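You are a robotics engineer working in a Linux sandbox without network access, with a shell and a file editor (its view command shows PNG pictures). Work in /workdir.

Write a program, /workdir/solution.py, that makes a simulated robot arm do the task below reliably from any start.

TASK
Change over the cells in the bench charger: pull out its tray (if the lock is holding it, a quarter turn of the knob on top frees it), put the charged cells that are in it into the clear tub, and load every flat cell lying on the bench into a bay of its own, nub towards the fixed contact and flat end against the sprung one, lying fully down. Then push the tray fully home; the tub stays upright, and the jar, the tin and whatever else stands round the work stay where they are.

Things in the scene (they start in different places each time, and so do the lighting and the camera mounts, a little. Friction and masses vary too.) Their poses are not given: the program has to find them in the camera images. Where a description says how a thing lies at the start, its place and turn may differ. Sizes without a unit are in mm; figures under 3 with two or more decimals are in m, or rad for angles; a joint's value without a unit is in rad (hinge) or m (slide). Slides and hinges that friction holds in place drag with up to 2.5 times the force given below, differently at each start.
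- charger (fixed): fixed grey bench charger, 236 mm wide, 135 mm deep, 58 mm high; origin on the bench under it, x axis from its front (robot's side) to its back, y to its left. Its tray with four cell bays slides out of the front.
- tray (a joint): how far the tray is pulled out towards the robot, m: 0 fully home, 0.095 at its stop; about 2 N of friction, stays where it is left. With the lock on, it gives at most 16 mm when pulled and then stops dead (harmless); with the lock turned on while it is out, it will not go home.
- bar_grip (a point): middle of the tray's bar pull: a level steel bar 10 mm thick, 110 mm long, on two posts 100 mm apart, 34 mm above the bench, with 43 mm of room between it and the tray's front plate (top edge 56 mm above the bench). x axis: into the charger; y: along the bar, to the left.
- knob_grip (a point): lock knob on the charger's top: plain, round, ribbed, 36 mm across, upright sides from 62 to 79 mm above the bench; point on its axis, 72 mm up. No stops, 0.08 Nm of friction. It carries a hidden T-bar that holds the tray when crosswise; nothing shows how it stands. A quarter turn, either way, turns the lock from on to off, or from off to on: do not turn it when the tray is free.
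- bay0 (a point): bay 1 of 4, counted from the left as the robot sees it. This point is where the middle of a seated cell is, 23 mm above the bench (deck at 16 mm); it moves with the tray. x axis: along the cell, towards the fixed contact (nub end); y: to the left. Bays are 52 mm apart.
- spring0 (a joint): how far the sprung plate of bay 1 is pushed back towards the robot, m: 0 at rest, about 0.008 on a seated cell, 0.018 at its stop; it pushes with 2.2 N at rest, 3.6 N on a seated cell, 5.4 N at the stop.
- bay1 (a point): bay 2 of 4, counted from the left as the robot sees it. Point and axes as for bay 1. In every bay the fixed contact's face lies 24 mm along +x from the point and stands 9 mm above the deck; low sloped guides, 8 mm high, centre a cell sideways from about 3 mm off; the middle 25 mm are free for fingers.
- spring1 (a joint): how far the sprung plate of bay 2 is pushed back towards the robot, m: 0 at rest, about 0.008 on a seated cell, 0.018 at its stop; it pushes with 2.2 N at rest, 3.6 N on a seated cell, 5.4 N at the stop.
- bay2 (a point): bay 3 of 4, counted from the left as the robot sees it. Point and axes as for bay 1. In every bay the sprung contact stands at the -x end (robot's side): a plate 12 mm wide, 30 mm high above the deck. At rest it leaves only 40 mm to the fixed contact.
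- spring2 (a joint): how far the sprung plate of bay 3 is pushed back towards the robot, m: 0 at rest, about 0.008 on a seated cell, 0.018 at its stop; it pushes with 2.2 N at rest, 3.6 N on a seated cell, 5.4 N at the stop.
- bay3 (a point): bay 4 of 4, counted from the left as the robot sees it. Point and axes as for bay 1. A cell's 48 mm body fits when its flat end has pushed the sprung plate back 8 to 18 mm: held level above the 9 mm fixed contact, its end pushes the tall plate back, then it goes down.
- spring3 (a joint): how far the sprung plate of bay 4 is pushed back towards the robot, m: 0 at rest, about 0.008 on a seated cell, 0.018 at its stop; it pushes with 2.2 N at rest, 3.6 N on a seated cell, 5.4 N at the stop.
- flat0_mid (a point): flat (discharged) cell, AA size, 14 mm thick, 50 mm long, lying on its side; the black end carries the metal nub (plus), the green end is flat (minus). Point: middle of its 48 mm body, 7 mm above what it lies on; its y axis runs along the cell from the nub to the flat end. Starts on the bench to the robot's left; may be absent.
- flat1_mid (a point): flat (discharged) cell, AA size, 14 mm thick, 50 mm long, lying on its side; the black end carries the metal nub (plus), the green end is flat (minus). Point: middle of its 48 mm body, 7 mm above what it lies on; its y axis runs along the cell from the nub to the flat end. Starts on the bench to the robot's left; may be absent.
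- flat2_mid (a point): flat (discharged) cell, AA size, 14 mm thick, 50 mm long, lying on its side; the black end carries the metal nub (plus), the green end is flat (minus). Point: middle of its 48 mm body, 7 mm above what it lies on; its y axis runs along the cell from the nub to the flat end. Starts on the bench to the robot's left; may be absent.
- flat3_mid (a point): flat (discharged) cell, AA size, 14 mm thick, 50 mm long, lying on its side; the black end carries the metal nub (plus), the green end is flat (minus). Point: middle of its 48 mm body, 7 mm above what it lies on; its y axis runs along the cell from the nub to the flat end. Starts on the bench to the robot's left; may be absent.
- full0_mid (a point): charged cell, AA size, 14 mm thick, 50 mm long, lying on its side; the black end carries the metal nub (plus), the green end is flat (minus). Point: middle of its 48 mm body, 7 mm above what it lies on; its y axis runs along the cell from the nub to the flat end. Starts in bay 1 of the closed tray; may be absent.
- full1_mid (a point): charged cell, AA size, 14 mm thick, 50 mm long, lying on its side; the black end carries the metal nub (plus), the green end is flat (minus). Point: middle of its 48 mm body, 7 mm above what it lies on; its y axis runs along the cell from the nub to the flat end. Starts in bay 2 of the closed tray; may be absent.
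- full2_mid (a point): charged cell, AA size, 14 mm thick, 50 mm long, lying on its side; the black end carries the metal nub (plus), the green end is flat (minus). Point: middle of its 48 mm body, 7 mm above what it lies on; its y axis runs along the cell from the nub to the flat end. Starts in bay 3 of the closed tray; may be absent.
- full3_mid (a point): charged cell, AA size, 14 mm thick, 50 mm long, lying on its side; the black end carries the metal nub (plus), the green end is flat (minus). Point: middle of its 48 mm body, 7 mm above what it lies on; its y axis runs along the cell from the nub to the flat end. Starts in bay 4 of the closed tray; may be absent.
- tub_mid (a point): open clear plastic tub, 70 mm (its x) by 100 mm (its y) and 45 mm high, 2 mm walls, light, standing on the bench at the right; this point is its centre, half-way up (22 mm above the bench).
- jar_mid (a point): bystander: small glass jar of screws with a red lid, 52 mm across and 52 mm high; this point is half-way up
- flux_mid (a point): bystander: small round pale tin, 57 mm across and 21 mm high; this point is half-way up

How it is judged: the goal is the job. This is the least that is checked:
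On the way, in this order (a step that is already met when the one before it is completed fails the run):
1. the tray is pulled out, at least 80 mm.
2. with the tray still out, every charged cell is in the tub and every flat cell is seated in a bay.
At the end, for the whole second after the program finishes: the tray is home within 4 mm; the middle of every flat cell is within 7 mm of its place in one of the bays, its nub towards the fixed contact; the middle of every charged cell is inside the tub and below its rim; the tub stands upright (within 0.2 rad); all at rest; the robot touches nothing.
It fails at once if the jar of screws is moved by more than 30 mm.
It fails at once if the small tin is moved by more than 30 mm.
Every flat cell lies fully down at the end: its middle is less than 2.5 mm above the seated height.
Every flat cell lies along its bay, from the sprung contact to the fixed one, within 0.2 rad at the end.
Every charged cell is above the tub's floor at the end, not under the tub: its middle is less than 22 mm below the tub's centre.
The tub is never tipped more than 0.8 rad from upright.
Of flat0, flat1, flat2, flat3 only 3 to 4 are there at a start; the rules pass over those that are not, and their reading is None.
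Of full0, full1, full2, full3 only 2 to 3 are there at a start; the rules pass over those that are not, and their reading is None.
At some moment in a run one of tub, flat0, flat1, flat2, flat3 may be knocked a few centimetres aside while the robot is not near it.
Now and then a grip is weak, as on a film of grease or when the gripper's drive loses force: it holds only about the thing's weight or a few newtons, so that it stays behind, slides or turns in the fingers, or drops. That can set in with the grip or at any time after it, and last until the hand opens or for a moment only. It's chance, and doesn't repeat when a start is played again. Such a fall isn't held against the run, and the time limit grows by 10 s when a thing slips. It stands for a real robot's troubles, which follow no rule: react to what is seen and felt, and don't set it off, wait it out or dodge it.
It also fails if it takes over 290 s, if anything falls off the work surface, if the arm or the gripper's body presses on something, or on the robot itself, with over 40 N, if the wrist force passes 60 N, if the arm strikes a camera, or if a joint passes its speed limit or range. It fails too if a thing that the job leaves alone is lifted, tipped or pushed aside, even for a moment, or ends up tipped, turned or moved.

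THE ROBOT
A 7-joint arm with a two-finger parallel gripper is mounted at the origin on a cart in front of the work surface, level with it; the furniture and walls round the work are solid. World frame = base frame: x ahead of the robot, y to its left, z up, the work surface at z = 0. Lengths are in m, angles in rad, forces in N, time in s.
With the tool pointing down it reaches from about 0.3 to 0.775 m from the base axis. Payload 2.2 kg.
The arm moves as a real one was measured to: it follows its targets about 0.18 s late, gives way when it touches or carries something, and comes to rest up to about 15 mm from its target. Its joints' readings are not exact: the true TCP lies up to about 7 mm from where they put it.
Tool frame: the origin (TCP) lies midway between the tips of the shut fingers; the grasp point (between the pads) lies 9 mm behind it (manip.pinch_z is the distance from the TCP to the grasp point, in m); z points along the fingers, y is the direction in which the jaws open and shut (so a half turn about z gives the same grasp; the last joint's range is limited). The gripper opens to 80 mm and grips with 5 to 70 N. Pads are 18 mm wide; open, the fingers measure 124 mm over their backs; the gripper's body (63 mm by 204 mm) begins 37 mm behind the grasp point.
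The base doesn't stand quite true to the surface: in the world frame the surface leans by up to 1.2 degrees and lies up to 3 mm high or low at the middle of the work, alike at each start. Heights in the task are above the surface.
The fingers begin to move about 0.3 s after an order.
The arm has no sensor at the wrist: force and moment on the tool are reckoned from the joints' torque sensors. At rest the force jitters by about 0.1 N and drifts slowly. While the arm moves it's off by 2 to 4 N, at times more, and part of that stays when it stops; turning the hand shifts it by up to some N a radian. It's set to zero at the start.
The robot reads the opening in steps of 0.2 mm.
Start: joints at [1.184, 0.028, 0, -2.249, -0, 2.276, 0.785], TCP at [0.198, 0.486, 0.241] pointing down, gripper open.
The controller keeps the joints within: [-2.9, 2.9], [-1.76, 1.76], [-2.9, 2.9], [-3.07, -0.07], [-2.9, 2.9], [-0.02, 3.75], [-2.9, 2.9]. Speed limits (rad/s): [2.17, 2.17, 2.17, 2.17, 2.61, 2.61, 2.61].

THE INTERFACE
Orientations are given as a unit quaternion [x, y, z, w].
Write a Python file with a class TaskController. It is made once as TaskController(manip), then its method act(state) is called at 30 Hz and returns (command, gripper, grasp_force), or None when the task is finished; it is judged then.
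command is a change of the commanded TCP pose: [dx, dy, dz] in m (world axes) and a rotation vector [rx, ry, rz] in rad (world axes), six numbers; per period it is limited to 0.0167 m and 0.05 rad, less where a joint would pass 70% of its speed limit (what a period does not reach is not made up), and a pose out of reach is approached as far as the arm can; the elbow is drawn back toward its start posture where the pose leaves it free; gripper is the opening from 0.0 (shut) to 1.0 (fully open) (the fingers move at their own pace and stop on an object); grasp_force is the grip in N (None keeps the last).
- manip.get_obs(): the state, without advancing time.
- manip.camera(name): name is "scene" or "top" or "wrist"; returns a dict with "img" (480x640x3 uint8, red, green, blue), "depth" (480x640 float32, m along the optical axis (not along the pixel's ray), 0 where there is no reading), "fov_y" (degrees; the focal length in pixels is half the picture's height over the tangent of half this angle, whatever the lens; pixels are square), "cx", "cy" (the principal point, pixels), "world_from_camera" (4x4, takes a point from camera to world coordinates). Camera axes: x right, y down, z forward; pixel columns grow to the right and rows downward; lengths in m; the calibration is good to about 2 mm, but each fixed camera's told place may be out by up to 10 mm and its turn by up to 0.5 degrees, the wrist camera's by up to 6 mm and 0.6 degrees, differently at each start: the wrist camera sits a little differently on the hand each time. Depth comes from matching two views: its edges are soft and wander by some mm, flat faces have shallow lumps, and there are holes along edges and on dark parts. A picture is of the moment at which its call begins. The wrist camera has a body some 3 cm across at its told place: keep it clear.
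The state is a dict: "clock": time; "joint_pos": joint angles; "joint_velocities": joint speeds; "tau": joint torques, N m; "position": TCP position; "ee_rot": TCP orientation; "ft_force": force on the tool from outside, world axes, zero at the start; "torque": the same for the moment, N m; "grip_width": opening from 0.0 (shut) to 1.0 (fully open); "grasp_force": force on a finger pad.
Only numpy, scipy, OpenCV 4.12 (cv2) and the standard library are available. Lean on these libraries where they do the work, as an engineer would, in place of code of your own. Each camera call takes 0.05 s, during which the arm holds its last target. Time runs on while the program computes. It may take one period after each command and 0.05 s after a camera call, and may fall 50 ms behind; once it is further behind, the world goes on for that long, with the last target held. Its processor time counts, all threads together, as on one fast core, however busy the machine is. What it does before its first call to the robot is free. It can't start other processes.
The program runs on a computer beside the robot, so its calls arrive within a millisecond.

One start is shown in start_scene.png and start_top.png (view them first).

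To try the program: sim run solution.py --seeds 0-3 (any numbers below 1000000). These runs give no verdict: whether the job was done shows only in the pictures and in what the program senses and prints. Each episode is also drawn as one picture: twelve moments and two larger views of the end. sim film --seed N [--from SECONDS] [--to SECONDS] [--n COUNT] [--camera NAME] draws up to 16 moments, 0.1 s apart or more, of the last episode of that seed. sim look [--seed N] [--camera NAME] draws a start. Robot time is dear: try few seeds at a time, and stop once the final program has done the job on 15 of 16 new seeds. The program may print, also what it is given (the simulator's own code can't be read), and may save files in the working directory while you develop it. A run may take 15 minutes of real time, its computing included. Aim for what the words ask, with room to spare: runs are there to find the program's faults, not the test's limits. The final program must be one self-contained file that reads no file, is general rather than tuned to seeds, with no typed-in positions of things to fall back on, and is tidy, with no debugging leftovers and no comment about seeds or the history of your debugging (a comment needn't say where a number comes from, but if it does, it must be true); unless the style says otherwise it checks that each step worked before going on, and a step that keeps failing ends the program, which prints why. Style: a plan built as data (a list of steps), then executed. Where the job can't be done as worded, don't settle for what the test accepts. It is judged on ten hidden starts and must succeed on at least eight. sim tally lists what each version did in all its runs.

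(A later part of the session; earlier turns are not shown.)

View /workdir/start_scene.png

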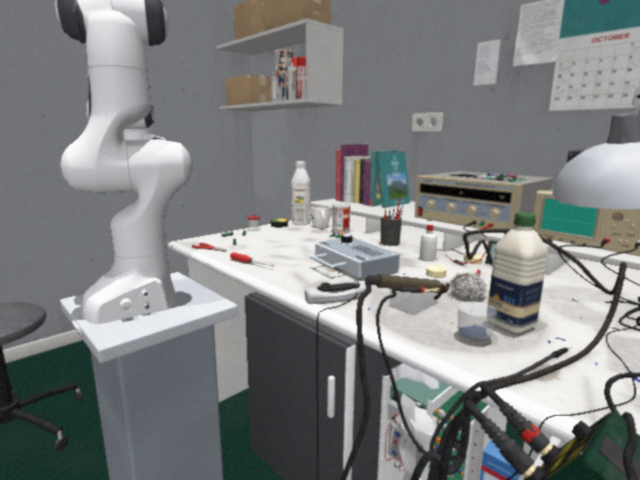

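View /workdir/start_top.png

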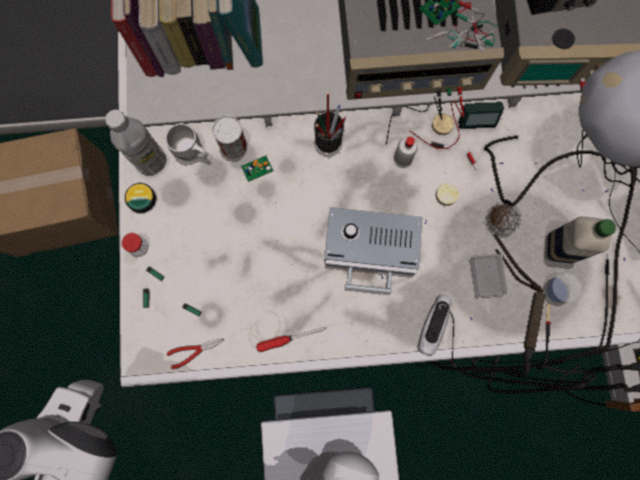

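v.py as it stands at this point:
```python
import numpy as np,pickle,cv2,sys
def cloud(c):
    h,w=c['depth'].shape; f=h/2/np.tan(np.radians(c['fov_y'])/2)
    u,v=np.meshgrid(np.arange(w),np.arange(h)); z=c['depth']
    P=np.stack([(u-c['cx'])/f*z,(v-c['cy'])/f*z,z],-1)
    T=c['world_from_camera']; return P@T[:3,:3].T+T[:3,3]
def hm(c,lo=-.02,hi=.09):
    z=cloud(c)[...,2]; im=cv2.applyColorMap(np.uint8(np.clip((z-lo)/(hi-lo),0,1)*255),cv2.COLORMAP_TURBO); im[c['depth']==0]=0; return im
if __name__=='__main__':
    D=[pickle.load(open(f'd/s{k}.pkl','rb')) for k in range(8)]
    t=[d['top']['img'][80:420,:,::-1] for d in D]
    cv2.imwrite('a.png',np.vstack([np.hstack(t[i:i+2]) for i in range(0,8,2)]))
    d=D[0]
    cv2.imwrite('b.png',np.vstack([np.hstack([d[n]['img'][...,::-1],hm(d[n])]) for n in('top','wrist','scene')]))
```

```bash
cd /workdir; cat > e1.py <<'E'
import numpy as np, pickle, cv2
from scipy.spatial.transform import Rotation as Rot
def cloud(c):
    h,w=c['depth'].shape; f=h/2/np.tan(np.radians(c['fov_y'])/2)
    u,v=np.meshgrid(np.arange(w),np.arange(h)); z=c['depth']
    P=np.stack([(u-c['cx'])/f*z,(v-c['cy'])/f*z,z],-1)
    T=c['world_from_camera']; return P@T[:3,:3].T+T[:3,3]
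def down(y): return Rot.from_euler('z',y)*Rot.from_euler('x',np.pi)
class TaskController:
    def __init__(s,m):
        s.m=m; s.g=s.run(); s.log=[]; s.pics=[]; s.open=1.
    def act(s,st):
        s.st=st
        try: c=next(s.g)
        except StopIteration:
            pickle.dump((s.log,s.pics),open('d/e1.pkl','wb')); return None
        s.log.append(dict(st,cmd=s.p.copy(),yaw=s.yaw)); return c,s.open,20
    def go(s,p,yaw,T):
        p0,y0=s.p.copy(),s.yaw; n=int(T*30)
        for i in range(1,n+1):
            u=i/n; u=u**3*(10-15*u+6*u*u); q=p0+(np.array(p)-p0)*u; y=y0+(yaw-y0)*u
            c=np.r_[q-s.p,0,0,y-s.yaw]; s.p,s.yaw=q,y; yield c
    def wait(s,T):
        for i in range(int(T*30)): yield np.zeros(6)
    def pic(s): s.pics.append(dict(s.m.camera('wrist'),st=s.m.get_obs()))
    def run(s):
        s.p=s.st['position'].copy(); m=Rot.from_quat(s.st['ee_rot']).as_matrix(); s.yaw=np.arctan2(m[1,0],m[0,0])
        P=cloud(s.m.camera('top')); k=(P[...,2]>.04)&(P[...,2]<.09)&(P[...,0]>.3)&(P[...,0]<.75)&(abs(P[...,1])<.3)
        n,l,stt,_=cv2.connectedComponentsWithStats(k.astype('uint8')); i=1+stt[1:,4].argmax()
        (x,y),(w,h),a=cv2.minAreaRect(P[l==i][:,:2].astype('f4')); a=np.radians(a if w<h else a-90); print(x,y,w,h,a)
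        s.pic()
        c=np.array([x,y,0]); ex=np.array([np.cos(a),np.sin(a),0]); ez=np.array([0,0,1.])
        s.open=.4
        yield from s.go(c-.07*ex+.2*ez,a,2.5); yield from s.wait(1.5); s.pic()
        s.open=0
        yield from s.go(c-.07*ex+.11*ez,a,1); yield from s.wait(1.5); s.pic()
        for d in [(.002,0,0),(.002,0,0),(-.002,0,0),(-.002,0,0),(-.01,0,0),(0,.002,0),(0,.002,0),(0,-.002,0),(0,-.01,0),(0,0,.002),(0,0,.002),(0,0,-.004)]:
            yield from s.go(s.p+d,a,.2); yield from s.wait(.8)
        s.open=.4
        yield from s.go(c-.12*ex+.11*ez,a+np.pi/2,1.5); yield from s.wait(1.5); s.pic()
        yield from s.go([.47,.35,.11],a+np.pi/2,2); yield from s.wait(1.5); s.pic()
        yield from s.go([.5,-.3,.2],0,3); yield from s.wait(1.5); s.pic()
E
sim run e1.py --seeds 0; cat > a1.py <<'E'
from v import *
from scipy.spatial.transform import Rotation as Rot
np.set_printoptions(precision=2,suppress=True,linewidth=200)
L,pics=pickle.load(open('d/e1.pkl','rb'))
for l in L[::5]:
    R=Rot.from_quat(l['ee_rot']); e=(R*(Rot.from_euler('z',l['yaw'])*Rot.from_euler('x',np.pi)).inv()).as_rotvec()
    print('%.2f'%l['clock'],l['cmd']*1e3,(l['position']-l['cmd'])*1e3,np.degrees(e),l['ft_force'],l['torque'],'%.1f'%(l['grip_width']*80))
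for p in pics:
    T=np.eye(4);T[:3,:3]=Rot.from_quat(p['st']['ee_rot']).as_matrix();T[:3,3]=p['st']['position']
    M=np.linalg.inv(T)@p['world_from_camera']; print(M[:3,3]*1e3,np.degrees(Rot.from_matrix(M[:3,:3]).as_rotvec()))
cv2.imwrite('a.png',np.vstack([np.hstack([p['img'][...,::-1],hm(p)]) for p in pics[1:4]]))
cv2.imwrite('b.png',np.vstack([np.hstack([p['img'][...,::-1],hm(p)]) for p in pics[4:]]))
E
python3 a1.py
```

View /workdir/a.png

View /workdir/b.png

```text
seed 0: ran (31.15 s)
  peaks (forces smoothed over 0.04 s; joint_speed as a share of its limit): {'wrist_N': 1.05, 'joint_speed': 0.52}
  printed:
    0.6741209030151367 0.022088319063186646 0.23853930830955505 0.15229101479053497 -0.17167708440448648
seed 0 drawn, picture: /workdir/pics/film_9_0.png
1 run
0.00 [198.21 486.55 242.02] [-0.01  0.01  0.  ] [ 0.08 -0.03  0.  ] [0. 0. 0.] [-0. -0. -0.] 80.0
0.27 [200.04 484.52 241.83] [-1.84  2.05  0.19] [ 0.08 -0.03  0.35] [ 0.01 -0.3   0.16] [-0.03  0.    0.01] 80.0
0.43 [208.38 475.24 240.97] [-9.31 10.97  1.05] [ 0.08 -0.04  1.84] [-0.75 -0.39 -0.43] [-0.09  0.09  0.04] 78.8
0.60 [226.14 455.49 239.14] [-19.29  27.04   2.47] [ 0.02 -0.03  4.29] [-1.15  0.56 -1.4 ] [0.03 0.07 0.02] 64.5
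0.77 [254.21 424.28 236.24] [-29.07  44.24   1.42] [-0.49  0.22  6.86] [-2.28  2.69  0.58] [ 0.43  0.34 -0.02] 47.8
0.93 [291.8  382.48 232.36] [-38.03  58.49   1.37] [-0.88  0.59  9.16] [-1.04  0.8  -1.62] [0.04 0.06 0.02] 33.5
1.10 [336.86 332.38 227.7 ] [-45.03  68.72   2.93] [-0.75  0.89 10.92] [ 0.66  1.33 -1.52] [ 0.15 -0.22 -0.06] 32.0
1.27 [386.43 277.26 222.59] [-49.47  73.12   4.46] [-0.49  0.99 12.07] [1.31 0.12 0.13] [ 0.   -0.26 -0.05] 32.0
1.43 [437.08 220.94 217.36] [-52.28  71.66   6.05] [-0.16  0.9  12.51] [ 2.49 -0.76 -0.64] [-0.13 -0.44 -0.09] 32.0
1.60 [485.23 167.39 212.38] [-56.93  63.12   9.04] [ 0.24  0.46 12.3 ] [ 4.66 -0.71 -2.39] [-0.24 -0.84 -0.22] 32.0
1.77 [527.61 120.26 208.01] [-59.1   50.83  10.05] [-0.03 -0.05 11.51] [ 4.82 -3.59 -2.19] [-0.69 -0.85 -0.23] 32.0
1.93 [561.58  82.49 204.5 ] [-53.35  40.27  10.38] [-0.04 -0.47  9.75] [ 4.93 -3.99  0.31] [-0.64 -0.81 -0.25] 32.0
2.10 [585.54  55.85 202.03] [-41.44  28.42   8.14] [-0.17 -0.96  7.5 ] [ 4.67 -6.03 -1.77] [-1.06 -0.74 -0.28] 32.0
2.27 [599.32  40.53 200.6 ] [-28.39  15.03   4.7 ] [-0.5  -0.92  5.11] [ 3.77 -6.44 -0.35] [-1.06 -0.59 -0.25] 32.0
2.43 [604.58  34.68 200.06] [-16.1    2.37   2.2 ] [-0.85 -0.75  2.97] [ 5.35 -6.58  0.39] [-1.03 -0.89 -0.34] 32.0
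2.60 [605.15  34.05 200.  ] [-7.73 -3.88  0.68] [-0.99 -0.63  1.62] [ 6.66 -6.94 -1.3 ] [-1.19 -1.1  -0.41] 32.0
2.77 [605.15  34.05 200.  ] [-4.79 -3.17  0.15] [-0.76 -0.58  1.13] [ 5.62 -7.2  -1.71] [-1.3  -0.91 -0.38] 32.0
2.93 [605.15  34.05 200.  ] [-4.05 -1.27  0.08] [-0.41 -0.57  0.93] [ 6.64 -7.28 -0.96] [-1.27 -1.11 -0.44] 32.0
3.10 [605.15  34.05 200.  ] [-3.72 -0.41 -0.36] [-0.09 -0.54  0.77] [ 7.72 -6.96 -1.47] [-1.26 -1.29 -0.49] 32.0
3.27 [605.15  34.05 200.  ] [-3.47  0.11 -0.81] [ 0.22 -0.5   0.63] [ 7.12 -7.93 -0.35] [-1.37 -1.2  -0.48] 32.0
3.43 [605.15  34.05 200.  ] [-3.24  0.69 -1.19] [ 0.49 -0.46  0.52] [ 5.41 -8.06 -0.93] [-1.42 -0.9  -0.42] 32.0
3.60 [605.15  34.05 200.  ] [-3.02  0.88 -1.5 ] [ 0.56 -0.43  0.49] [ 4.55 -7.18 -0.63] [-1.26 -0.78 -0.36] 32.0
3.77 [605.15  34.05 200.  ] [-2.85  0.91 -1.79] [ 0.55 -0.4   0.49] [ 4.71 -7.33 -1.12] [-1.31 -0.79 -0.37] 32.0
3.93 [605.15  34.05 200.  ] [-2.68  0.92 -2.03] [ 0.55 -0.37  0.49] [ 4.37 -7.36 -0.92] [-1.3  -0.74 -0.35] 32.0
4.10 [605.15  34.05 199.97] [-2.53  0.92 -2.19] [ 0.54 -0.35  0.48] [ 4.33 -6.85 -0.69] [-1.19 -0.74 -0.33] 32.0
4.32 [605.15  34.05 194.79] [-2.41  0.88  2.73] [ 0.54 -0.32  0.48] [ 5.02 -6.57 -1.06] [-1.19 -0.84 -0.36] 32.0
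4.48 [605.15  34.05 176.46] [-2.66  1.09 20.12] [ 0.59 -0.22  0.47] [ 4.95 -6.68  0.31] [-1.16 -0.86 -0.37] 30.8
4.65 [605.15  34.05 149.39] [-2.89  1.03 37.73] [0.6  0.19 0.45] [ 4.6  -7.92 -0.22] [-1.42 -0.78 -0.36] 16.5
4.82 [605.15  34.05 124.68] [-0.75  0.52 38.79] [0.31 0.33 0.46] [ 6.34 -7.62 -0.19] [-1.33 -1.09 -0.41] 1.7
4.98 [605.15  34.05 111.73] [ 0.18  0.09 22.41] [-0.03  0.52  0.52] [ 5.65 -8.93 -0.5 ] [-1.53 -0.99 -0.4 ] 0.5
5.15 [605.15  34.05 110.  ] [ 0.06 -0.12  3.99] [-0.16  0.66  0.55] [ 4.12 -8.05 -0.79] [-1.36 -0.76 -0.32] 0.5
5.32 [605.15  34.05 110.  ] [ 0.12  0.03 -0.96] [-0.04  0.65  0.52] [ 5.66 -7.61 -0.64] [-1.32 -1.   -0.4 ] 0.5
5.48 [605.15  34.05 110.  ] [ 0.41  0.21 -1.03] [0.13 0.58 0.46] [ 5.49 -7.75 -0.2 ] [-1.35 -0.95 -0.38] 0.5
5.65 [605.15  34.05 110.  ] [ 0.46  0.42 -1.18] [0.25 0.57 0.42] [ 5.08 -7.88 -0.5 ] [-1.38 -0.9  -0.37] 0.5
5.82 [605.15  34.05 110.  ] [ 0.47  0.48 -1.33] [0.27 0.57 0.41] [ 5.48 -7.73 -0.63] [-1.36 -0.94 -0.38] 0.5
5.98 [605.15  34.05 110.  ] [ 0.46  0.5  -1.47] [0.27 0.57 0.41] [ 5.63 -7.95 -0.49] [-1.39 -1.   -0.4 ] 0.5
6.15 [605.15  34.05 110.  ] [ 0.46  0.5  -1.6 ] [0.27 0.58 0.41] [ 5.9  -7.55 -0.98] [-1.32 -1.01 -0.39] 0.5
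6.32 [605.15  34.05 110.  ] [ 0.46  0.5  -1.7 ] [0.27 0.58 0.41] [ 5.99 -7.52 -1.07] [-1.33 -1.04 -0.4 ] 0.5
6.48 [605.15  34.05 110.  ] [ 0.45  0.51 -1.8 ] [0.27 0.59 0.41] [ 6.07 -7.45 -0.82] [-1.32 -1.06 -0.4 ] 0.5
6.65 [605.22  34.05 110.  ] [ 0.38  0.51 -1.88] [0.27 0.59 0.41] [ 5.97 -7.43 -0.86] [-1.3  -1.04 -0.4 ] 0.5
6.87 [607.15  34.05 110.  ] [-1.54  0.5  -1.97] [0.28 0.59 0.4 ] [ 5.6  -6.9  -1.11] [-1.23 -0.98 -0.37] 0.5
7.03 [607.15  34.05 110.  ] [-1.53  0.48 -2.03] [0.28 0.59 0.41] [ 5.66 -7.18 -1.16] [-1.25 -0.97 -0.37] 0.5
7.20 [607.15  34.05 110.  ] [-1.54  0.45 -2.09] [0.28 0.59 0.41] [ 5.6  -6.53 -0.97] [-1.17 -0.97 -0.36] 0.5
7.37 [607.15  34.05 110.  ] [-1.54  0.45 -2.15] [0.28 0.6  0.41] [ 5.63 -6.79 -1.08] [-1.22 -0.99 -0.38] 0.5
7.53 [607.15  34.05 110.  ] [-1.54  0.46 -2.18] [0.28 0.6  0.41] [ 6.06 -6.9  -1.12] [-1.23 -1.05 -0.4 ] 0.5
7.70 [607.22  34.05 110.  ] [-1.61  0.46 -2.23] [0.28 0.6  0.41] [ 6.23 -6.72 -1.18] [-1.2  -1.08 -0.4 ] 0.5
7.87 [609.15  34.05 110.  ] [-3.54  0.47 -2.27] [0.29 0.6  0.41] [ 6.45 -6.59 -1.19] [-1.17 -1.12 -0.41] 0.5
8.03 [609.15  34.05 110.  ] [-3.53  0.42 -2.29] [0.29 0.6  0.41] [ 6.45 -6.63 -1.15] [-1.18 -1.13 -0.41] 0.5
8.20 [609.15  34.05 110.  ] [-3.53  0.38 -2.32] [0.29 0.6  0.41] [ 6.71 -6.51 -1.12] [-1.16 -1.14 -0.41] 0.5
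8.37 [609.15  34.05 110.  ] [-3.53  0.39 -2.35] [0.29 0.6  0.41] [ 6.53 -6.67 -0.96] [-1.18 -1.13 -0.41] 0.5
8.53 [609.15  34.05 110.  ] [-3.53  0.41 -2.38] [0.29 0.6  0.41] [ 6.48 -6.5  -0.8 ] [-1.16 -1.13 -0.42] 0.5
8.70 [609.08  34.05 110.  ] [-3.46  0.41 -2.39] [0.29 0.6  0.41] [ 6.42 -6.55 -0.83] [-1.17 -1.11 -0.4 ] 0.5
8.87 [607.15  34.05 110.  ] [-1.54  0.41 -2.42] [0.29 0.6  0.41] [ 6.45 -6.52 -0.87] [-1.15 -1.12 -0.41] 0.5
9.03 [607.15  34.05 110.  ] [-1.55  0.47 -2.44] [0.29 0.61 0.41] [ 6.21 -6.97 -0.77] [-1.23 -1.07 -0.4 ] 0.5
9.20 [607.15  34.05 110.  ] [-1.55  0.5  -2.45] [0.29 0.61 0.41] [ 6.07 -7.01 -0.74] [-1.23 -1.06 -0.39] 0.5
9.37 [607.15  34.05 110.  ] [-1.55  0.5  -2.46] [0.29 0.61 0.4 ] [ 6.27 -6.97 -0.73] [-1.22 -1.08 -0.4 ] 0.5
9.53 [607.15  34.05 110.  ] [-1.55  0.5  -2.47] [0.29 0.61 0.41] [ 6.24 -7.11 -0.85] [-1.24 -1.08 -0.4 ] 0.5
9.70 [607.08  34.05 110.  ] [-1.49  0.5  -2.49] [0.29 0.61 0.4 ] [ 6.03 -7.28 -0.68] [-1.27 -1.06 -0.4 ] 0.5
9.87 [605.15  34.05 110.  ] [ 0.44  0.51 -2.5 ] [0.29 0.61 0.4 ] [ 6.04 -7.31 -0.71] [-1.28 -1.06 -0.4 ] 0.5
10.03 [605.15  34.05 110.  ] [ 0.43  0.56 -2.51] [0.29 0.61 0.4 ] [ 5.77 -7.54 -0.61] [-1.32 -1.   -0.39] 0.5
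10.20 [605.15  34.05 110.  ] [ 0.43  0.6  -2.52] [0.29 0.61 0.4 ] [ 5.99 -7.45 -0.36] [-1.29 -1.06 -0.41] 0.5
10.37 [605.15  34.05 110.  ] [ 0.42  0.59 -2.53] [0.29 0.62 0.4 ] [ 5.9  -7.45 -0.2 ] [-1.3  -1.06 -0.41] 0.5
10.53 [605.15  34.05 110.  ] [ 0.43  0.59 -2.53] [0.29 0.62 0.4 ] [ 6.06 -7.3  -0.4 ] [-1.27 -1.05 -0.4 ] 0.5
10.70 [604.79  34.05 110.  ] [ 0.78  0.58 -2.54] [0.29 0.62 0.4 ] [ 6.16 -7.29 -0.31] [-1.27 -1.07 -0.4 ] 0.5
10.87 [595.15  34.05 110.  ] [10.42  0.61 -2.55] [0.29 0.62 0.4 ] [ 5.99 -7.25 -0.08] [-1.24 -1.05 -0.4 ] 0.5
11.03 [595.15  34.05 110.  ] [ 8.79  0.77 -3.31] [0.29 0.64 0.38] [ 6.42 -7.16 -1.87] [-1.3  -1.11 -0.42] 0.5
11.20 [595.15  34.05 110.  ] [ 7.31  0.92 -3.67] [0.28 0.66 0.38] [ 5.3  -7.78 -2.58] [-1.44 -0.89 -0.37] 0.5
11.37 [595.15  34.05 110.  ] [ 6.98  0.91 -3.42] [0.29 0.65 0.38] [ 4.26 -7.98 -2.58] [-1.49 -0.73 -0.33] 0.5
11.53 [595.15  34.05 110.  ] [ 6.94  0.86 -3.3 ] [0.29 0.64 0.38] [ 4.51 -7.73 -2.59] [-1.44 -0.77 -0.34] 0.5
11.70 [595.15  34.12 110.  ] [ 6.92  0.78 -3.31] [0.29 0.64 0.38] [ 4.68 -7.67 -2.86] [-1.44 -0.8  -0.33] 0.5
11.87 [595.15  36.05 110.  ] [ 6.9  -1.03 -3.33] [0.29 0.65 0.38] [ 4.75 -7.76 -3.23] [-1.45 -0.81 -0.35] 0.5
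12.03 [595.15  36.05 110.  ] [ 6.82  0.21 -3.35] [0.31 0.65 0.38] [ 5.94 -8.36 -3.22] [-1.57 -0.99 -0.41] 0.5
12.20 [595.15  36.05 110.  ] [ 6.79  0.84 -3.35] [0.32 0.65 0.38] [ 6.1  -7.93 -2.69] [-1.49 -1.02 -0.42] 0.5
12.37 [595.15  36.05 110.  ] [ 6.79  0.83 -3.34] [0.31 0.65 0.38] [ 5.83 -7.77 -2.51] [-1.44 -0.97 -0.4 ] 0.5
12.53 [595.15  36.05 110.  ] [ 6.79  0.82 -3.35] [0.31 0.65 0.38] [ 5.94 -7.62 -2.63] [-1.43 -1.   -0.4 ] 0.5
12.70 [595.15  36.12 110.  ] [ 6.79  0.74 -3.35] [0.3  0.65 0.38] [ 6.01 -7.56 -2.6 ] [-1.42 -1.01 -0.4 ] 0.5
12.87 [595.15  38.05 110.  ] [ 6.78 -1.05 -3.35] [0.3  0.65 0.37] [ 6.08 -7.97 -2.27] [-1.46 -1.04 -0.41] 0.5
13.03 [595.15  38.05 110.  ] [ 6.7   0.16 -3.36] [0.32 0.65 0.37] [ 6.68 -8.51 -1.69] [-1.55 -1.15 -0.45] 0.5
13.20 [595.15  38.05 110.  ] [ 6.67  0.74 -3.36] [0.33 0.65 0.38] [ 6.76 -8.12 -0.98] [-1.44 -1.17 -0.45] 0.5
13.37 [595.15  38.05 110.  ] [ 6.66  0.74 -3.37] [0.33 0.65 0.37] [ 6.36 -8.36 -1.08] [-1.49 -1.11 -0.44] 0.5
13.53 [595.15  38.05 110.  ] [ 6.67  0.74 -3.36] [0.32 0.65 0.37] [ 6.22 -8.1  -1.14] [-1.44 -1.07 -0.42] 0.5
13.70 [595.15  37.98 110.  ] [ 6.66  0.8  -3.37] [0.32 0.65 0.37] [ 6.32 -8.3  -1.15] [-1.47 -1.09 -0.42] 0.5
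13.87 [595.15  36.05 110.  ] [ 6.67  2.69 -3.36] [0.32 0.65 0.37] [ 6.09 -7.95 -0.98] [-1.41 -1.07 -0.42] 0.5
14.03 [595.15  36.05 110.  ] [ 6.73  1.77 -3.36] [0.31 0.65 0.29] [ 5.46 -6.63 -1.15] [-1.2  -0.96 -0.37] 0.5
14.20 [595.15  36.05 110.  ] [ 6.78  1.03 -3.36] [0.3  0.65 0.24] [ 5.18 -6.8  -0.83] [-1.2  -0.9  -0.35] 0.5
14.37 [595.15  36.05 110.  ] [ 6.78  0.98 -3.36] [0.3  0.65 0.24] [ 4.9  -6.71 -0.66] [-1.18 -0.88 -0.34] 0.5
14.53 [595.15  36.05 110.  ] [ 6.78  0.98 -3.36] [0.29 0.65 0.24] [ 5.1  -6.95 -0.53] [-1.21 -0.88 -0.34] 0.5
14.70 [595.15  35.69 110.  ] [ 6.78  1.32 -3.36] [0.29 0.65 0.25] [ 5.01 -7.   -0.77] [-1.22 -0.88 -0.34] 0.5
14.87 [595.15  26.05 110.  ] [ 6.8  10.53 -3.36] [0.29 0.65 0.21] [ 5.02 -6.81 -0.74] [-1.24 -0.89 -0.35] 0.5
15.03 [595.15  26.05 110.  ] [ 6.94  4.6  -3.38] [ 0.23  0.64 -0.27] [ 5.27 -7.25 -0.61] [-1.24 -0.92 -0.36] 0.5
15.20 [595.15  26.05 110.  ] [ 7.02  0.68 -3.35] [ 0.2   0.64 -0.59] [ 4.3  -8.02  0.4 ] [-1.32 -0.79 -0.33] 0.5
15.37 [595.15  26.05 110.  ] [ 6.98  0.78 -3.33] [ 0.21  0.64 -0.58] [ 4.51 -7.96 -0.32] [-1.38 -0.81 -0.34] 0.5
15.53 [595.15  26.05 110.  ] [ 6.96  0.95 -3.32] [ 0.21  0.64 -0.56] [ 4.17 -8.32 -0.47] [-1.45 -0.75 -0.34] 0.5
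15.70 [595.15  26.05 110.07] [ 6.95  0.97 -3.39] [ 0.2   0.64 -0.55] [ 4.53 -8.24 -0.43] [-1.43 -0.81 -0.35] 0.5
15.87 [595.15  26.05 112.  ] [ 6.98  0.98 -5.24] [ 0.2   0.64 -0.55] [ 4.29 -7.89 -0.54] [-1.38 -0.77 -0.33] 0.5
16.03 [595.15  26.05 112.  ] [ 7.35  1.04 -4.11] [ 0.21  0.53 -0.54] [ 5.3  -6.94 -0.78] [-1.21 -0.92 -0.36] 0.5
16.20 [595.15  26.05 112.  ] [ 7.45  1.08 -3.29] [ 0.21  0.47 -0.53] [ 4.97 -6.95 -1.29] [-1.24 -0.86 -0.34] 0.5
16.37 [595.15  26.05 112.  ] [ 7.33  1.11 -3.28] [ 0.21  0.47 -0.52] [ 4.17 -6.93 -0.66] [-1.21 -0.72 -0.31] 0.5
16.53 [595.15  26.05 112.  ] [ 7.23  1.12 -3.36] [ 0.2   0.48 -0.52] [ 4.81 -6.82 -1.04] [-1.21 -0.85 -0.35] 0.5
16.70 [595.15  26.05 112.07] [ 7.22  1.15 -3.44] [ 0.2   0.48 -0.51] [ 4.78 -6.58 -1.17] [-1.17 -0.82 -0.33] 0.5
16.87 [595.15  26.05 114.  ] [ 7.25  1.17 -5.3 ] [ 0.2   0.48 -0.5 ] [ 5.04 -6.68 -1.18] [-1.2  -0.88 -0.35] 0.5
17.03 [595.15  26.05 114.  ] [ 7.63  1.22 -4.24] [ 0.21  0.38 -0.5 ] [ 5.26 -7.57 -0.27] [-1.31 -0.92 -0.37] 0.5
17.20 [595.15  26.05 114.  ] [ 7.79  1.26 -3.43] [ 0.21  0.31 -0.49] [ 5.32 -7.18 -0.69] [-1.25 -0.92 -0.37] 0.5
17.37 [595.15  26.05 114.  ] [ 7.68  1.27 -3.42] [ 0.21  0.32 -0.49] [ 5.4  -7.75 -0.88] [-1.36 -0.94 -0.39] 0.5
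17.53 [595.15  26.05 114.  ] [ 7.59  1.27 -3.5 ] [ 0.2   0.33 -0.48] [ 5.08 -8.64 -1.4 ] [-1.54 -0.87 -0.38] 0.5
17.70 [595.15  26.05 113.86] [ 7.58  1.29 -3.36] [ 0.2   0.33 -0.48] [ 4.94 -8.51 -1.57] [-1.53 -0.83 -0.37] 0.5
17.87 [595.15  26.05 110.  ] [7.46 1.3  0.4 ] [ 0.2   0.34 -0.48] [ 4.91 -8.43 -1.7 ] [-1.51 -0.82 -0.37] 0.5
18.03 [595.15  26.05 110.  ] [ 6.16  1.22 -0.68] [ 0.19  0.5  -0.48] [ 7.25 -8.11  0.45] [-1.36 -1.27 -0.48] 0.5
18.20 [595.15  26.05 110.  ] [ 5.57  1.2  -1.17] [ 0.19  0.57 -0.47] [ 7.05 -7.45 -0.53] [-1.3  -1.23 -0.45] 0.5
18.37 [595.15  26.05 110.  ] [ 5.55  1.21 -1.19] [ 0.19  0.58 -0.47] [ 6.92 -7.83 -0.46] [-1.35 -1.22 -0.45] 0.5
18.53 [595.15  26.05 110.  ] [ 5.55  1.22 -1.19] [ 0.18  0.58 -0.47] [ 7.13 -7.82 -0.23] [-1.34 -1.24 -0.46] 0.5
18.70 [595.15  26.05 110.  ] [ 5.55  1.23 -1.18] [ 0.18  0.57 -0.47] [ 7.05 -7.79 -0.43] [-1.34 -1.22 -0.46] 0.5
18.87 [594.4   26.36 110.  ] [ 6.3   0.94 -1.19] [ 0.17  0.58 -2.18] [ 7.17 -8.15 -0.33] [-1.4  -1.24 -0.47] 0.5
19.03 [591.31  27.66 110.  ] [ 9.09  0.35 -1.43] [-0.03  0.6  -8.52] [ 7.76 -8.39 -0.5 ] [-1.44 -1.35 -0.51] 1.7
19.20 [585.57  30.08 110.  ] [13.33  0.1  -2.81] [ -0.23   0.61 -16.41] [ 5.63 -5.31 -0.55] [-0.91 -0.96 -0.33] 16.0
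19.37 [577.96  33.29 110.  ] [17.03 -0.56 -4.34] [ -0.34   0.63 -23.11] [ 4.64 -6.72 -2.85] [-1.26 -0.82 -0.25] 30.6
19.53 [569.88  36.69 110.  ] [18.87 -1.1  -4.73] [ -0.35   0.63 -28.29] [ 7.69 -2.44  0.62] [-0.37 -1.33 -0.36] 32.0
19.70 [562.88  39.64 110.  ] [18.3  -0.57 -4.44] [ -0.3    0.63 -30.29] [ 3.82 -3.34 -0.66] [-0.59 -0.67 -0.11] 32.0
19.87 [558.16  41.63 110.  ] [15.54  0.92 -4.05] [ -0.21   0.63 -26.98] [ 1.69 -0.32 -1.97] [-0.12 -0.37 -0.06] 32.0
20.03 [556.13  42.49 110.  ] [11.73  2.26 -3.7 ] [ -0.08   0.64 -20.08] [ 0.07  1.12 -0.45] [ 0.16 -0.05 -0.02] 32.0
20.20 [555.88  42.59 110.  ] [ 8.62  2.83 -3.42] [  0.03   0.64 -14.13] [ 0.11  0.66 -1.12] [ 0.07 -0.08 -0.02] 32.0
20.37 [555.88  42.59 110.  ] [ 7.46  2.79 -3.21] [  0.03   0.61 -11.78] [-0.96 -1.85 -0.62] [-0.36  0.1   0.11] 32.0
20.53 [555.88  42.59 110.  ] [ 7.2   2.8  -3.18] [  0.03   0.59 -11.06] [ 1.55 -1.05 -1.39] [-0.25 -0.31  0.  ] 32.0
20.70 [555.88  42.59 110.  ] [ 7.16  2.55 -3.24] [  0.03   0.58 -10.79] [ 1.57 -0.   -1.74] [-0.09 -0.35 -0.04] 32.0
20.87 [555.88  42.59 110.  ] [ 7.23  1.44 -3.36] [ -0.09   0.55 -10.66] [ 0.05 -0.04 -0.27] [-0.05 -0.04 -0.01] 32.0
21.03 [555.88  42.59 110.  ] [ 7.29  0.93 -3.48] [ -0.27   0.51 -10.54] [-0.45  0.88 -0.92] [ 0.1   0.02 -0.03] 32.0
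21.20 [555.88  42.59 110.  ] [ 7.34  0.74 -3.52] [ -0.45   0.47 -10.42] [-1.14  0.9  -0.09] [0.12 0.18 0.  ] 32.0
21.37 [555.88  42.59 110.  ] [ 7.4   0.42 -3.54] [ -0.63   0.43 -10.32] [-1.36  1.54  0.79] [ 0.26  0.26 -0.03] 32.0
21.53 [555.88  42.59 110.  ] [ 7.44  0.15 -3.56] [ -0.74   0.4  -10.26] [-1.07  2.36 -0.49] [ 0.36  0.15 -0.07] 32.0
21.70 [555.88  42.6  110.  ] [ 7.45  0.08 -3.56] [ -0.77   0.4  -10.25] [-0.9   2.17 -0.94] [ 0.34  0.09 -0.07] 32.0
21.92 [555.15  45.22 110.  ] [ 8.18 -2.49 -3.54] [ -0.78   0.4  -10.24] [-0.82  2.16 -0.55] [ 0.34  0.1  -0.07] 32.0
22.08 [551.94  56.7  110.  ] [ 11.02 -12.42  -3.61] [ -0.77   0.4  -10.2 ] [-0.78  1.2  -0.42] [ 0.21  0.11 -0.05] 32.0
22.25 [545.42  80.05 110.  ] [ 15.47 -27.17  -3.87] [-0.65  0.43 -9.56] [-2.51 -0.11 -1.38] [-0.01  0.36  0.05] 32.0
22.42 [535.69 114.88 110.  ] [ 20.28 -42.28  -4.18] [-0.5   0.47 -8.49] [-0.76  0.17 -1.51] [ 0.03  0.06 -0.01] 32.0
22.58 [523.55 158.32 110.  ] [ 24.07 -53.54  -4.28] [-0.51  0.45 -8.1 ] [-2.83 -1.21 -0.69] [-0.19  0.46  0.12] 32.0
22.75 [510.26 205.89 110.  ] [ 25.29 -57.33  -3.97] [-0.37  0.45 -7.97] [-0.2   1.21 -0.87] [ 0.19 -0.   -0.05] 32.0
22.92 [497.26 252.42 110.  ] [ 22.44 -55.08  -3.53] [-0.16  0.48 -7.96] [-2.02 -0.95 -0.96] [-0.21  0.3   0.11] 32.0
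23.08 [485.96 292.88 110.  ] [ 14.22 -49.39  -3.03] [ 0.01  0.52 -8.03] [ 0.01 -0.33 -0.4 ] [-0.1  -0.04  0.02] 32.0
23.25 [477.45 323.34 110.  ] [  6.61 -39.7    0.54] [ 0.35  0.11 -8.16] [-1.94 -0.56 -1.11] [-0.19  0.27  0.1 ] 32.0
23.42 [472.29 341.82 110.  ] [  1.21 -26.51   3.93] [ 0.73 -0.29 -8.29] [-0.69  0.96  0.07] [ 0.08  0.08 -0.  ] 32.0
23.58 [470.23 349.18 110.  ] [ -3.1  -12.97   4.04] [ 0.85 -0.25 -8.4 ] [-0.54 -2.05 -1.04] [-0.46  0.05  0.13] 32.0
23.75 [470. 350. 110.] [-5.   -3.9   2.93] [ 0.85 -0.17 -8.47] [-2.13  0.21 -1.23] [-0.08  0.29  0.07] 32.0
23.92 [470. 350. 110.] [-3.87 -2.79  2.12] [ 0.72 -0.24 -8.54] [-1.61  0.5  -1.82] [0.   0.2  0.03] 32.0
24.08 [470. 350. 110.] [-2.5  -3.99  1.95] [ 0.57 -0.36 -8.65] [-0.64 -0.21 -3.41] [-0.15 -0.01  0.02] 32.0
24.25 [470. 350. 110.] [-2.06 -4.33  1.9 ] [ 0.45 -0.47 -8.64] [ 0.15  0.18 -1.81] [-0.05 -0.09 -0.01] 32.0
24.42 [470. 350. 110.] [-1.97 -4.37  1.79] [ 0.32 -0.57 -8.58] [-0.26 -0.85 -0.99] [-0.19  0.01  0.05] 32.0
24.58 [470. 350. 110.] [-1.79 -4.53  1.7 ] [ 0.21 -0.67 -8.55] [-0.81  0.53 -0.79] [0.06 0.14 0.  ] 32.0
24.75 [470. 350. 110.] [-1.57 -4.77  1.61] [ 0.09 -0.76 -8.52] [-2.68  1.12 -0.82] [0.16 0.44 0.02] 32.0
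24.92 [470. 350. 110.] [-1.41 -4.92  1.54] [ 0.01 -0.83 -8.53] [-2.69  1.05 -0.73] [0.14 0.44 0.03] 32.0
25.08 [470. 350. 110.] [-1.4  -4.89  1.48] [-0.03 -0.85 -8.62] [-2.35  1.12 -1.32] [0.13 0.37 0.02] 32.0
25.25 [470.   349.99 110.  ] [-1.43 -4.79  1.42] [-0.04 -0.85 -8.72] [-2.33  0.61 -1.39] [0.07 0.37 0.04] 32.0
25.47 [470.08 348.26 110.24] [-1.55 -2.98  1.12] [-0.06 -0.86 -8.62] [-1.93  0.87 -1.09] [0.11 0.31 0.02] 32.0
25.63 [470.45 340.2  111.36] [-1.43  4.34 -0.09] [-0.08 -0.85 -7.85] [-2.09  0.69 -0.44] [0.09 0.35 0.04] 32.0
25.80 [471.27 322.53 113.8 ] [ 0.67 17.88 -2.7 ] [-0.11 -0.82 -6.43] [-2.18  1.49 -0.13] [0.23 0.35 0.  ] 32.0
25.97 [472.6  293.63 117.81] [ 5.4  36.1  -7.42] [-0.27 -0.74 -4.52] [-0.74  0.56  0.74] [0.05 0.16 0.04] 32.0
26.13 [474.46 253.35 123.38] [  8.14  52.85 -12.94] [-0.68 -0.31 -2.38] [-0.47  0.9  -1.92] [0.05 0.02 0.01] 32.0
26.30 [476.8  202.71 130.39] [ 10.28  64.92 -15.22] [-1.04  0.14 -0.57] [ 0.24  1.11 -2.6 ] [ 0.06 -0.13 -0.02] 32.0
26.47 [479.52 143.66 138.57] [ 12.14  73.18 -15.61] [-1.21  0.36  0.82] [ 1.96  0.65 -0.71] [ 0.06 -0.35 -0.07] 32.0
26.63 [482.51  78.88 147.54] [ 12.58  77.58 -15.8 ] [-1.31  0.5   1.8 ] [ 2.    1.29 -0.25] [ 0.19 -0.35 -0.11] 32.0
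26.80 [485.62  11.46 156.87] [ 12.14  78.25 -15.61] [-1.32  0.36  2.31] [3.2  0.09 0.15] [ 0.05 -0.56 -0.13] 32.0
26.97 [488.71 -55.29 166.12] [ 10.88  75.42 -15.1 ] [-1.33 -0.09  2.32] [ 3.45 -1.93  0.42] [-0.29 -0.59 -0.13] 32.0
27.13 [ 491.61 -118.13  174.82] [  5.78  69.9  -14.85] [-1.32 -0.21  1.82] [ 3.89 -2.94  0.18] [-0.45 -0.64 -0.15] 32.0
27.30 [ 494.19 -174.1   182.57] [ -2.57  63.18 -14.46] [-1.17 -0.25  0.87] [ 4.22 -4.22 -3.09] [-0.8  -0.72 -0.21] 32.0
27.47 [ 496.34 -220.79  189.03] [-7.93 55.47 -8.05] [-0.9  -0.57 -0.46] [ 2.88 -4.51 -0.45] [-0.77 -0.49 -0.18] 32.0
27.63 [ 498.   -256.57  193.99] [-10.21  45.02  -1.91] [-0.77 -0.83 -2.07] [ 4.51 -4.85 -2.01] [-0.9  -0.74 -0.29] 32.0
27.80 [ 499.12 -280.89  197.35] [-10.22  32.68   0.17] [-0.81 -0.77 -3.79] [ 3.96 -6.48 -0.18] [-1.08 -0.65 -0.28] 32.0
27.97 [ 499.74 -294.44  199.23] [-9.25 19.46  0.51] [-0.94 -0.55 -5.48] [ 3.73 -8.18 -0.61] [-1.36 -0.62 -0.32] 32.0
28.13 [ 499.98 -299.47  199.93] [-8.14  7.59  0.9 ] [-1.09 -0.32 -6.91] [ 4.95 -5.52 -0.47] [-0.91 -0.84 -0.33] 32.0
28.30 [ 500. -300.  200.] [-6.34  1.49  1.13] [-1.07 -0.24 -7.8 ] [ 5.68 -6.04 -0.79] [-1.04 -0.94 -0.36] 32.0
28.47 [ 500. -300.  200.] [-4.63  1.12  0.93] [-0.88 -0.3  -8.12] [ 6.7  -6.34 -1.07] [-1.13 -1.11 -0.42] 32.0
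28.63 [ 500. -300.  200.] [-3.6   2.03  0.7 ] [-0.65 -0.4  -8.26] [ 7.44 -6.81 -0.91] [-1.19 -1.23 -0.48] 32.0
28.80 [ 500. -300.  200.] [-3.11  2.44  0.37] [-0.44 -0.49 -8.38] [ 6.92 -5.27 -0.61] [-0.92 -1.15 -0.43] 32.0
28.97 [ 500. -300.  200.] [-2.75  2.66  0.08] [-0.23 -0.58 -8.48] [ 5.84 -6.26 -0.09] [-1.06 -0.97 -0.4 ] 32.0
29.13 [ 500. -300.  200.] [-2.36  2.98 -0.18] [-0.04 -0.66 -8.57] [ 5.73 -7.28  0.02] [-1.23 -0.97 -0.42] 32.0
29.30 [ 500. -300.  200.] [-1.98  3.3  -0.4 ] [ 0.15 -0.74 -8.66] [ 5.87 -7.63 -1.09] [-1.36 -0.94 -0.44] 32.0
29.47 [ 500. -300.  200.] [-1.66  3.56 -0.59] [ 0.3  -0.8  -8.72] [ 6.01 -7.51 -1.26] [-1.37 -0.98 -0.45] 32.0
29.63 [ 500. -300.  200.] [-1.54  3.55 -0.76] [ 0.33 -0.79 -8.73] [ 5.33 -7.55 -1.65] [-1.36 -0.86 -0.43] 32.0
[ 68.05  14.96 -91.84] [-14.62 -14.57  89.17]
[ 68.    14.97 -91.9 ] [-14.61 -14.57  89.17]
[ 68.05  14.96 -91.87] [-14.62 -14.57  89.17]
[ 68.06  14.96 -91.84] [-14.62 -14.57  89.17]
[ 68.03  14.95 -91.86] [-14.62 -14.57  89.14]
[ 68.02  14.96 -91.89] [-14.62 -14.57  89.17]
```

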